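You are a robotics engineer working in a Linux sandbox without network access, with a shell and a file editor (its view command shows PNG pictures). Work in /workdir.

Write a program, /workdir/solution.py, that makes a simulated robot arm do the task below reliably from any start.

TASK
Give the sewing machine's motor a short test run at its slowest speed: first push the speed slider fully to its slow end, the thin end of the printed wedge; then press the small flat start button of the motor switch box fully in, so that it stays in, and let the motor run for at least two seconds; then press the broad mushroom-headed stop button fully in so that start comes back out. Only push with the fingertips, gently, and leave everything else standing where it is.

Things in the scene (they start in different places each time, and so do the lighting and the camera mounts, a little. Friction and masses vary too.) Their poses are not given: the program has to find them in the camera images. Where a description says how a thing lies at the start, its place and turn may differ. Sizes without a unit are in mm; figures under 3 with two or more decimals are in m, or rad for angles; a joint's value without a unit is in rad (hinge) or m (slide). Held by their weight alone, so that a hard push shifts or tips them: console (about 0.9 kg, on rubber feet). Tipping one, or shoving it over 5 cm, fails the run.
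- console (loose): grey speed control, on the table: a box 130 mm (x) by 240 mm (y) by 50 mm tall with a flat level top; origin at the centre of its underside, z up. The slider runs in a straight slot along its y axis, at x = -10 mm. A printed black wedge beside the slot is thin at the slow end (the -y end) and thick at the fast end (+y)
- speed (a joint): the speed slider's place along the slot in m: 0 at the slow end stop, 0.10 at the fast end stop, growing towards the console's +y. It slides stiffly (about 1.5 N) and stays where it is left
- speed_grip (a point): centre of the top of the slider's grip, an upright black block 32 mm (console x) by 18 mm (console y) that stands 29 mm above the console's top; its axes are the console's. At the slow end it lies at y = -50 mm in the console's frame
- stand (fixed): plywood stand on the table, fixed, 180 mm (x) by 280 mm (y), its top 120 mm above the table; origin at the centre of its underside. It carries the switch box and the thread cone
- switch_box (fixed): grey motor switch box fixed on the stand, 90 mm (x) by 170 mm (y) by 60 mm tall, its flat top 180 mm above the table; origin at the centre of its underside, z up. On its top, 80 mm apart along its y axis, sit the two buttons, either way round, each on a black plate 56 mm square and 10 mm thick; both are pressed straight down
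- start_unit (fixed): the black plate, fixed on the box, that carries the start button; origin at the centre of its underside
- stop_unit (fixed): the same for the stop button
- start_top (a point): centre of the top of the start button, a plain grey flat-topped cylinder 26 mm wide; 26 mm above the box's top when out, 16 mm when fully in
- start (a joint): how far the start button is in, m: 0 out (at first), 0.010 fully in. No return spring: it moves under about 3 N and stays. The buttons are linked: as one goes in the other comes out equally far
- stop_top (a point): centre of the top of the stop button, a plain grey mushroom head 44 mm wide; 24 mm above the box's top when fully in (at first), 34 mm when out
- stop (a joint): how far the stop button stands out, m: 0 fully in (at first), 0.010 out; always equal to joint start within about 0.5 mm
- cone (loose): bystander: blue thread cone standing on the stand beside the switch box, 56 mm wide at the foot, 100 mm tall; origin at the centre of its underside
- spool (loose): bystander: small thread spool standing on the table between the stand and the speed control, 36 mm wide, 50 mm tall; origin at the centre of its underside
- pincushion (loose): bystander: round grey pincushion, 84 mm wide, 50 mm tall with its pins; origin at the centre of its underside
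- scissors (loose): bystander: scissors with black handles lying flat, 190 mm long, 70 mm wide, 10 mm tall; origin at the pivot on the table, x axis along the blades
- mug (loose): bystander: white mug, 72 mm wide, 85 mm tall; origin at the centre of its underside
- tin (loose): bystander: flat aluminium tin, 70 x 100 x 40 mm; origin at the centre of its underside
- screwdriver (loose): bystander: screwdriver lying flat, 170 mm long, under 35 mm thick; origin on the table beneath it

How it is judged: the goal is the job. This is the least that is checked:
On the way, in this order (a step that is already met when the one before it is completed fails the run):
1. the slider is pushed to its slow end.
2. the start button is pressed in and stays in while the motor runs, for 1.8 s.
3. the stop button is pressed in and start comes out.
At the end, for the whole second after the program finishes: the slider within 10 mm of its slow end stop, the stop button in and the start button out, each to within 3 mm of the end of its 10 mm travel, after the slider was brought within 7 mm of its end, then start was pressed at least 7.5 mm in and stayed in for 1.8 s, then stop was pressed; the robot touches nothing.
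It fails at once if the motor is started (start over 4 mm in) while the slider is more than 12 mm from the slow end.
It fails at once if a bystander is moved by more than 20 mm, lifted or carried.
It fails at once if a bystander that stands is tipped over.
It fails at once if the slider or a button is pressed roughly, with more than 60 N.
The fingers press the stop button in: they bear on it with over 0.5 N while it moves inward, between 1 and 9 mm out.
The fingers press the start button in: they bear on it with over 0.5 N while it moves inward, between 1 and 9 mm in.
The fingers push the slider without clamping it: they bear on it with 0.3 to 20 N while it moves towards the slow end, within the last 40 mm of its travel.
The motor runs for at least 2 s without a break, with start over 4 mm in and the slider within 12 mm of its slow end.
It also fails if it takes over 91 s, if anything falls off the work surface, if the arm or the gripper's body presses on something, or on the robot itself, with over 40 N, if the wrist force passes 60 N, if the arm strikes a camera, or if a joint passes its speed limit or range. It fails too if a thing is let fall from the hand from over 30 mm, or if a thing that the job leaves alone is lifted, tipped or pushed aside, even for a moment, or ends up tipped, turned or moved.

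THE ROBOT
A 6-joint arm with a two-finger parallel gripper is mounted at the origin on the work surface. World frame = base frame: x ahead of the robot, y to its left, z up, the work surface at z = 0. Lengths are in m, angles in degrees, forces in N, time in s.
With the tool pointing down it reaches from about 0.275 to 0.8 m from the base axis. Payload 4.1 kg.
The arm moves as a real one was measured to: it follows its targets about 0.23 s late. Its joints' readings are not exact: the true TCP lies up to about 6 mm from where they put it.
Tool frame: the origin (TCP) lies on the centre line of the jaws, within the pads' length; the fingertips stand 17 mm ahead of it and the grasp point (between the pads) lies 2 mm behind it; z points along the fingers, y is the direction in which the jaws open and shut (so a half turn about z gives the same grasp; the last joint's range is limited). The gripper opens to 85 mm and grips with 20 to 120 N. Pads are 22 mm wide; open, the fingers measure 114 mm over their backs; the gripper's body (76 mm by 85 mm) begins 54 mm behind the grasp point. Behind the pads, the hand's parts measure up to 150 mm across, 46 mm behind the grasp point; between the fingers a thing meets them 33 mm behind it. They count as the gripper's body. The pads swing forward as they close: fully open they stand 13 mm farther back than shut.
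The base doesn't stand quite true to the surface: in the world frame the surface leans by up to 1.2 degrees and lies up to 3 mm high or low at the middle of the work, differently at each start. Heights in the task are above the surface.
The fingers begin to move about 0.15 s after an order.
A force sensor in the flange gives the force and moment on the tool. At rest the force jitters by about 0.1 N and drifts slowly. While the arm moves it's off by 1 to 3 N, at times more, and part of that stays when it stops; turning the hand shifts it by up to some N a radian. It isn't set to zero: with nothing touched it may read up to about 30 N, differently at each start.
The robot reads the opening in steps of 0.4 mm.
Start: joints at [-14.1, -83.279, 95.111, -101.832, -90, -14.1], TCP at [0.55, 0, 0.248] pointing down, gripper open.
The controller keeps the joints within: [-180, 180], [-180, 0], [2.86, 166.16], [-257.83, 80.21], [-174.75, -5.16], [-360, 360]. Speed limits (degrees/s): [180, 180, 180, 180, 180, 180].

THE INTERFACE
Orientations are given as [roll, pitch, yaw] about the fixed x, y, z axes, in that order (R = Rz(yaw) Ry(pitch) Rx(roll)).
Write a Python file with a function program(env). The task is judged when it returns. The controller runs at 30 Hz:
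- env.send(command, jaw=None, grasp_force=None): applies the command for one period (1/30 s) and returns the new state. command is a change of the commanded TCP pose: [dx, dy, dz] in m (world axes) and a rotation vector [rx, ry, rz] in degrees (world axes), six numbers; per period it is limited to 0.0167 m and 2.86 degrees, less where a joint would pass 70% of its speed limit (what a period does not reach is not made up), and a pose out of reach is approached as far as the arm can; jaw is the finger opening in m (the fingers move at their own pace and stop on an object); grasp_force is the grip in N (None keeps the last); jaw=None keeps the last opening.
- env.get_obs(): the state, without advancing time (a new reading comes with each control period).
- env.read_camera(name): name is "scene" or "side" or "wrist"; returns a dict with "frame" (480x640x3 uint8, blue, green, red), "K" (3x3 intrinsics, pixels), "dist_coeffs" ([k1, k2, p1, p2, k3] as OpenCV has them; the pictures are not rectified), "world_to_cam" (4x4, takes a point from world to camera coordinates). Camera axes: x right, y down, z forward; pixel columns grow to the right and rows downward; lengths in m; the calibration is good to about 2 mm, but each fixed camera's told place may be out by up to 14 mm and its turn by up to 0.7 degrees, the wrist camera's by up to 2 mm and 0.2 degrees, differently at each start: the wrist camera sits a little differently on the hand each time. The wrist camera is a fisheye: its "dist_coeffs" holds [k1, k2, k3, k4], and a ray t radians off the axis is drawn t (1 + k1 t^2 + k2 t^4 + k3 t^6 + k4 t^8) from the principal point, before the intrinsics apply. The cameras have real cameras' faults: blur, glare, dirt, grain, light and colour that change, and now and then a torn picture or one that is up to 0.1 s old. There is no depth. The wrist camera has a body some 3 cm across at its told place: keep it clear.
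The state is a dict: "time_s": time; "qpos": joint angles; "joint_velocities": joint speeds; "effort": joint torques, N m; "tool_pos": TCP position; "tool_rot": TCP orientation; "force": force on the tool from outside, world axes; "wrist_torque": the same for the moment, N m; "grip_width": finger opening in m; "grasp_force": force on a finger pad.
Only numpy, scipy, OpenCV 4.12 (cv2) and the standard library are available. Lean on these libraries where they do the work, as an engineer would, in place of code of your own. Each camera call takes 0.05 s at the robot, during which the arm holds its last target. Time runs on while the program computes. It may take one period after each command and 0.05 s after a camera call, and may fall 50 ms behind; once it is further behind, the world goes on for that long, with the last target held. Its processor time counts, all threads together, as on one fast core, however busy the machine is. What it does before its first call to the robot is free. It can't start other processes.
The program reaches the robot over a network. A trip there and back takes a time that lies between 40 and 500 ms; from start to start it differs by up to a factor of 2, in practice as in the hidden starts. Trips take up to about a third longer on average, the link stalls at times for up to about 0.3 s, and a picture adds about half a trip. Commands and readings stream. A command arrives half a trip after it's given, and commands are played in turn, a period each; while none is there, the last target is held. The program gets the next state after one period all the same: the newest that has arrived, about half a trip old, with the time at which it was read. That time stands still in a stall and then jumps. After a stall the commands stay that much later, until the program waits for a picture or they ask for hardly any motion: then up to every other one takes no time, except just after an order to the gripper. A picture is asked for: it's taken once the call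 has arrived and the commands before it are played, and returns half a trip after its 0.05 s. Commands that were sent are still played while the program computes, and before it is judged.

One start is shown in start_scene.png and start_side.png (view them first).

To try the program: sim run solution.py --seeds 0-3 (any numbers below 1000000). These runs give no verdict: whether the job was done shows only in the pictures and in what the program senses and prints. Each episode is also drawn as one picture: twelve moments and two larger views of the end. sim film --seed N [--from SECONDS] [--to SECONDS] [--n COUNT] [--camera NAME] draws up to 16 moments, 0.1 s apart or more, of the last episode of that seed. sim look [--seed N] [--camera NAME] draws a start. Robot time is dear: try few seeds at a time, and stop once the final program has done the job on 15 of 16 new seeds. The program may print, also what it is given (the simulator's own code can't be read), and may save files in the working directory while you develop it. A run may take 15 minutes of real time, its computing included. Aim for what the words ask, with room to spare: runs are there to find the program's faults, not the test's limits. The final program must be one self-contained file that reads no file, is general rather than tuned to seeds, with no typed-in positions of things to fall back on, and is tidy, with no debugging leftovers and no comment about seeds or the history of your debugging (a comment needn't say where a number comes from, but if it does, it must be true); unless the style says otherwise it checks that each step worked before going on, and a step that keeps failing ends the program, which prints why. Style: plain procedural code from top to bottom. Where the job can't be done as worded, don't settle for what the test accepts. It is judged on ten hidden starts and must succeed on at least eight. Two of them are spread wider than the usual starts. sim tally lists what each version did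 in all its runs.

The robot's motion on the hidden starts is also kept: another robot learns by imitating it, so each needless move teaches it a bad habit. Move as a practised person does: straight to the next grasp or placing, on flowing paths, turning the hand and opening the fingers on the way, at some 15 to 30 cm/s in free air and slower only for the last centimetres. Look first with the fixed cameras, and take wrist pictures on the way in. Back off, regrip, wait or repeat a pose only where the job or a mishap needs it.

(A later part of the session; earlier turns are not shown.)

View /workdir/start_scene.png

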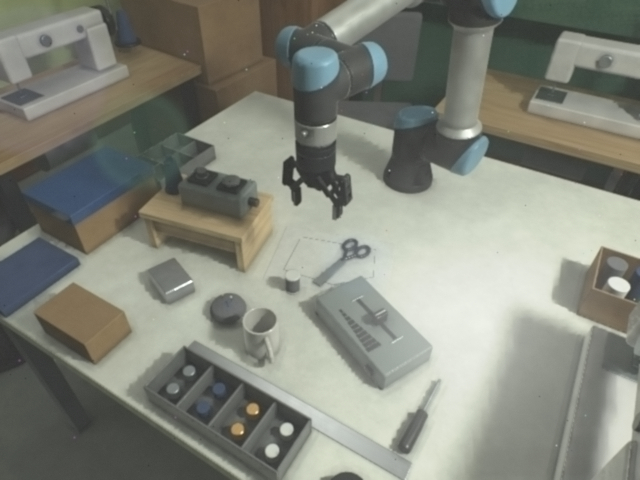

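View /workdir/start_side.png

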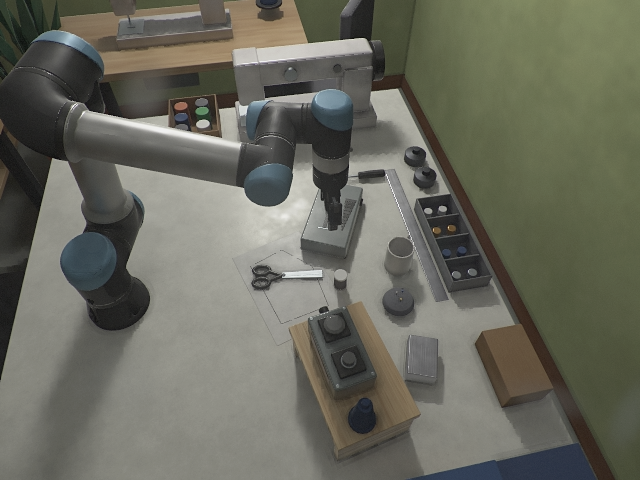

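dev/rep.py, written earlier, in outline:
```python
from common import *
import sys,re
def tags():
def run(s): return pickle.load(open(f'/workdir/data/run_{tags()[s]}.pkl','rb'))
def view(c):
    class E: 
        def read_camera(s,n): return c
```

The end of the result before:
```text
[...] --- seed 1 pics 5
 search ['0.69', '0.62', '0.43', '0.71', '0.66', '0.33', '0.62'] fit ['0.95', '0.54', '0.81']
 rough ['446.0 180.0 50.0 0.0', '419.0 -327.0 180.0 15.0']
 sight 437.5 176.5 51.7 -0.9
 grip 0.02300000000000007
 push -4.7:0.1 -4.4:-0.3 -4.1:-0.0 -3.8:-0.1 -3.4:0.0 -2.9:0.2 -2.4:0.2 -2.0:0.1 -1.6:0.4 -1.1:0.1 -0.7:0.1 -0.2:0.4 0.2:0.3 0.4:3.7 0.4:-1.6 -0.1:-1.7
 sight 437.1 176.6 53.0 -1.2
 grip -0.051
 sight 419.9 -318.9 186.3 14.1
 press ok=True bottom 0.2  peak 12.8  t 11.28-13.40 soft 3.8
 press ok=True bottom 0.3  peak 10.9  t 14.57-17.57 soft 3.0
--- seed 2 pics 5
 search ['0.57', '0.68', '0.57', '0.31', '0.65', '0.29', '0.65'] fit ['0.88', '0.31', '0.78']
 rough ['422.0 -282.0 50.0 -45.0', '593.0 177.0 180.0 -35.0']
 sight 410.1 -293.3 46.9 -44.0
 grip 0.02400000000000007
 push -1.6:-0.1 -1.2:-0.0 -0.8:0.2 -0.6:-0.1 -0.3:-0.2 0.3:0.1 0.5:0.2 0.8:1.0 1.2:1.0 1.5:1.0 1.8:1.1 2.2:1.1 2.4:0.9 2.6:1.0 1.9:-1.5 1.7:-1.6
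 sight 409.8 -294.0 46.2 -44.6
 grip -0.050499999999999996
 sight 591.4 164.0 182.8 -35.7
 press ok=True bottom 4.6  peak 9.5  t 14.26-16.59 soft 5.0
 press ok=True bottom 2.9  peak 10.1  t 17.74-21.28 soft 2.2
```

```bash
cd /workdir/dev; cat > ov.py <<'E'
from rep import *
def overlay(seeds,path):
    ims=[]
    for s in seeds:
        log,pics,ev=run(s)
        for k,(n,i,pi,r,a) in enumerate(ev):
            if n=='sight':
                v=view(pics[pi][1]); im=cv2.normalize(v['frame'],None,0,255,cv2.NORM_MINMAX)
                if r is not None:
                    ms=[(S.console_models()[1] if r[2]<.1 else S.box_models(0)[1],r)]
                    if ev[k+1][0]=='find_grip' and ev[k+1][3] is not None: ms.append((S.grip_model(),np.r_[S.on(r,S.SLOT_X,ev[k+1][3],0),r[3]]))
                    for (m,p),col in zip(ms,((0,0,255),(0,255,0))):
                        for u in S.project(v,S.place(m,p,v)[0]): cv2.circle(im,tuple(np.rint(u).astype(int)),1,col,-1)
                cv2.putText(im,str(s),(5,25),0,.8,(0,0,255),2); ims.append(im[:400])
    sheet(ims,3,path)
overlay([int(s) for s in sys.argv[1:]],'../pics/w.png')
E
python3 ov.py 0 1 2; python3 - <<'E'
from rep import *
log,pics,ev=run(2)
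np.set_printoptions(precision=1)
j=pics[-1][2]
for r in log[j::2]: print('%.2f'%r[0],'%.1f %.1f'%(r[3]*1000,r[7]*1000),r[9:12]-log[j,9:12])
E
```

View /workdir/pics/w.png

View /workdir/pics/film_33_2.png

```text
13.49 280.0 280.0 [0. 0. 0.]
13.56 279.5 280.0 [-0.1 -0.1  0. ]
13.62 277.8 280.0 [ 0.2 -0.2  0.1]
13.68 274.0 280.0 [ 0.5 -0.1 -0.1]
13.75 268.1 280.0 [ 0.3 -0.  -0.2]
13.82 260.5 280.0 [ 0.4 -0.4 -0.3]
13.89 252.2 279.9 [ 0.3 -0.1 -0.1]
13.94 244.5 279.6 [ 0.4  0.2 -0.1]
14.02 238.6 278.2 [-0.4 -0.4  0. ]
14.08 235.2 275.6 [0.4 0.3 0.5]
14.16 234.0 270.9 [1.3 0.  1.4]
14.22 233.8 265.2 [-0.5  0.1  0.2]
14.29 233.8 258.6 [ 0.4  0.7 -0.4]
14.35 233.8 252.7 [ 0.1 -0.6 -0.3]
14.43 233.8 246.0 [ 0.7 -0.5 -0.3]
14.49 233.8 241.5 [ 0.7 -0.2 -0.1]
14.56 232.9 238.4 [-0.   0.5 -0.3]
14.62 231.7 236.5 [0.2 0.4 0.2]
14.69 230.5 235.3 [0.5 0.  0.1]
14.73 229.3 234.9 [0.2 0.1 0.1]
14.82 228.1 234.3 [-0.  -0.1 -0.1]
14.89 226.9 234.0 [0.1 0.3 0.1]
14.94 225.8 233.7 [ 0.1 -0.1  0. ]
15.03 225.5 232.8 [-0.3  0.   0.2]
15.07 224.6 232.1 [-0.   0.4  0.3]
15.14 223.5 231.1 [0.  0.2 0.5]
15.22 222.6 229.9 [-0.8  0.2  3.2]
15.29 221.4 228.9 [-0.8  0.1  3.3]
15.35 220.4 227.9 [-0.7  0.6  3.1]
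15.43 220.2 227.0 [-0.   0.5  3.4]
15.48 220.2 226.2 [-0.6  0.4  4. ]
15.55 220.2 225.3 [-0.5  0.7  3.6]
15.62 220.2 224.3 [-0.4  0.6  3.4]
15.69 220.2 223.3 [-0.2  0.7  3.3]
15.76 220.2 222.3 [-0.1  1.1  3.1]
15.82 220.2 221.7 [-0.1  1.2  3. ]
15.89 220.2 221.2 [0.1 1.2 3.1]
15.96 220.0 220.9 [0.2 1.3 3.2]
16.02 219.8 220.7 [-0.1  1.   3.3]
16.07 219.7 220.7 [-0.1  1.2  3.3]
16.16 219.6 220.6 [-0.2  1.2  3.2]
16.22 219.6 220.5 [-0.   1.   3.4]
16.29 219.5 220.5 [-0.   1.1  3.6]
16.34 219.5 220.5 [-0.5  0.9  4.5]
16.42 219.4 220.4 [-0.8  1.   5.6]
16.49 219.4 220.4 [-1.1  0.9  6.3]
16.55 219.4 220.4 [-1.1  0.9  7. ]
16.63 219.4 220.4 [-1.8  1.   7.8]
16.69 220.0 220.4 [-1.8  0.6  8.1]
16.74 222.2 220.4 [-1.8  0.7  8.5]
16.79 226.8 220.3 [-2.   0.7  8.6]
16.79 233.3 220.3 [-2.   0.7  8.6]
16.96 240.3 220.3 [-2.5  0.8  9.1]
17.01 246.2 220.3 [-1.9  0.8  8.1]
17.09 250.1 220.4 [-1.1  0.9  6.3]
17.15 252.3 220.5 [-0.7  1.2  4.8]
17.23 253.1 220.7 [ 0.2  0.5 -0.2]
17.29 252.9 222.1 [ 0.5  0.4 -0.5]
17.36 251.6 225.2 [ 0.2  1.  -0.5]
17.43 249.2 229.7 [ 0.6  0.8 -1.1]
17.49 246.3 235.0 [ 0.8 -0.1 -0.5]
17.56 243.7 240.2 [1.1 0.7 0.3]
17.62 242.3 244.5 [ 0.7 -0.   0.8]
17.69 241.8 247.9 [0.4 0.  0.4]
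17.74 241.8 249.6 [ 0.4 -0.6 -0.4]
17.82 241.8 251.0 [1.1 0.6 0.4]
17.87 241.8 251.1 [0.1 0.5 0.5]
17.96 241.8 249.8 [-0.1 -0.3  0.2]
18.02 241.8 248.0 [-0.3 -1.1  0.7]
18.08 241.8 246.4 [0.  0.1 0.4]
18.14 241.8 244.9 [ 0.5  0.2 -0.1]
18.23 241.8 243.5 [0.7 0.  0.3]
18.28 241.8 242.9 [0.5 0.5 0.4]
18.32 241.8 242.6 [0.4 0.4 0.3]
18.43 241.8 242.1 [-0.   0.4  0.3]
18.49 241.8 242.0 [0.1 0.4 0.1]
18.57 241.8 241.9 [ 0.2  0.6 -0. ]
18.62 241.2 241.8 [0.3 0.3 0.1]
18.68 240.0 241.8 [ 0.4  0.3 -0.1]
18.76 238.8 241.8 [-0.   0.5  0.1]
18.82 237.6 241.8 [0.3 0.4 0.1]
18.89 236.4 241.8 [0.1 0.5 0.2]
18.96 235.2 241.7 [0.3 0.7 0.3]
18.97 234.0 241.7 [0.3 0.8 0.1]
18.97 233.7 241.7 [0.3 0.8 0.1]
19.14 233.7 239.9 [ 0.2  0.1 -0. ]
19.23 232.5 238.8 [0.3 0.2 0.3]
19.27 231.3 238.3 [ 0.2 -0.   0.2]
19.36 230.1 237.6 [0.4 0.2 0. ]
19.42 229.4 237.1 [ 0.3 -0.  -0.1]
19.49 228.8 236.4 [-0.7  0.1  2.7]
19.54 228.2 235.8 [-0.7  0.4  2.7]
19.62 227.3 234.8 [-1.   0.   2.8]
19.68 227.1 234.0 [-0.9  0.   3. ]
19.76 227.1 232.9 [-0.3  0.   3.3]
19.82 227.1 231.9 [-0.2  0.5  3.1]
19.89 227.1 231.0 [-0.7  0.6  2.7]
19.96 227.1 230.1 [0.  1.1 2.5]
20.02 227.1 229.4 [-0.1  0.7  3. ]
20.08 227.1 228.8 [-0.3  0.6  2.6]
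20.16 227.1 228.2 [-0.2  0.7  2.7]
20.23 227.0 227.9 [0.  1.  2.3]
20.28 226.8 227.7 [-0.2  0.7  2.2]
20.35 226.6 227.6 [-0.2  0.6  2.5]
20.42 226.5 227.5 [-0.2  0.7  2.5]
20.49 226.5 227.4 [-0.1  0.8  2.4]
20.54 226.4 227.4 [0.1 0.7 2.4]
20.61 226.3 227.3 [-0.   0.9  2.6]
20.68 226.3 227.2 [0.  0.9 2.5]
20.74 226.2 227.1 [-0.2  0.7  2.7]
20.82 226.0 227.0 [-0.2  0.9  2.6]
20.88 225.9 226.9 [0.1 0.8 2.6]
20.95 225.9 226.8 [-0.1  0.8  3.1]
21.02 225.8 226.8 [-0.5  1.   4. ]
21.08 225.8 226.8 [-0.8  1.1  4.7]
21.16 225.7 226.7 [-1.4  1.   5.6]
21.23 225.7 226.7 [-2.1  0.7  6.9]
21.28 225.7 226.7 [-2.4  0.8  7.6]
21.36 225.9 226.7 [-2.8  0.8  8.8]
21.42 227.2 226.7 [-2.7  0.9  9.1]
21.48 230.8 226.7 [-3.2  0.9  9.5]
21.56 237.2 226.6 [-3.4  0.7 10. ]
21.62 245.9 226.6 [-3.4  0.9 10.4]
21.67 255.7 226.6 [-3.6  0.8 10.5]
21.75 265.5 226.7 [-1.9  0.7  5.8]
21.82 274.2 227.2 [ 0.4 -0.5 -0.7]
21.88 280.5 228.9 [ 0.5 -1.3 -0.2]
21.95 284.2 232.7 [ 0.5 -0.7 -0.7]
22.02 285.5 238.2 [ 0.9 -1.1 -0.4]
22.09 285.7 246.0 [ 0.8 -0.5 -0.1]
```

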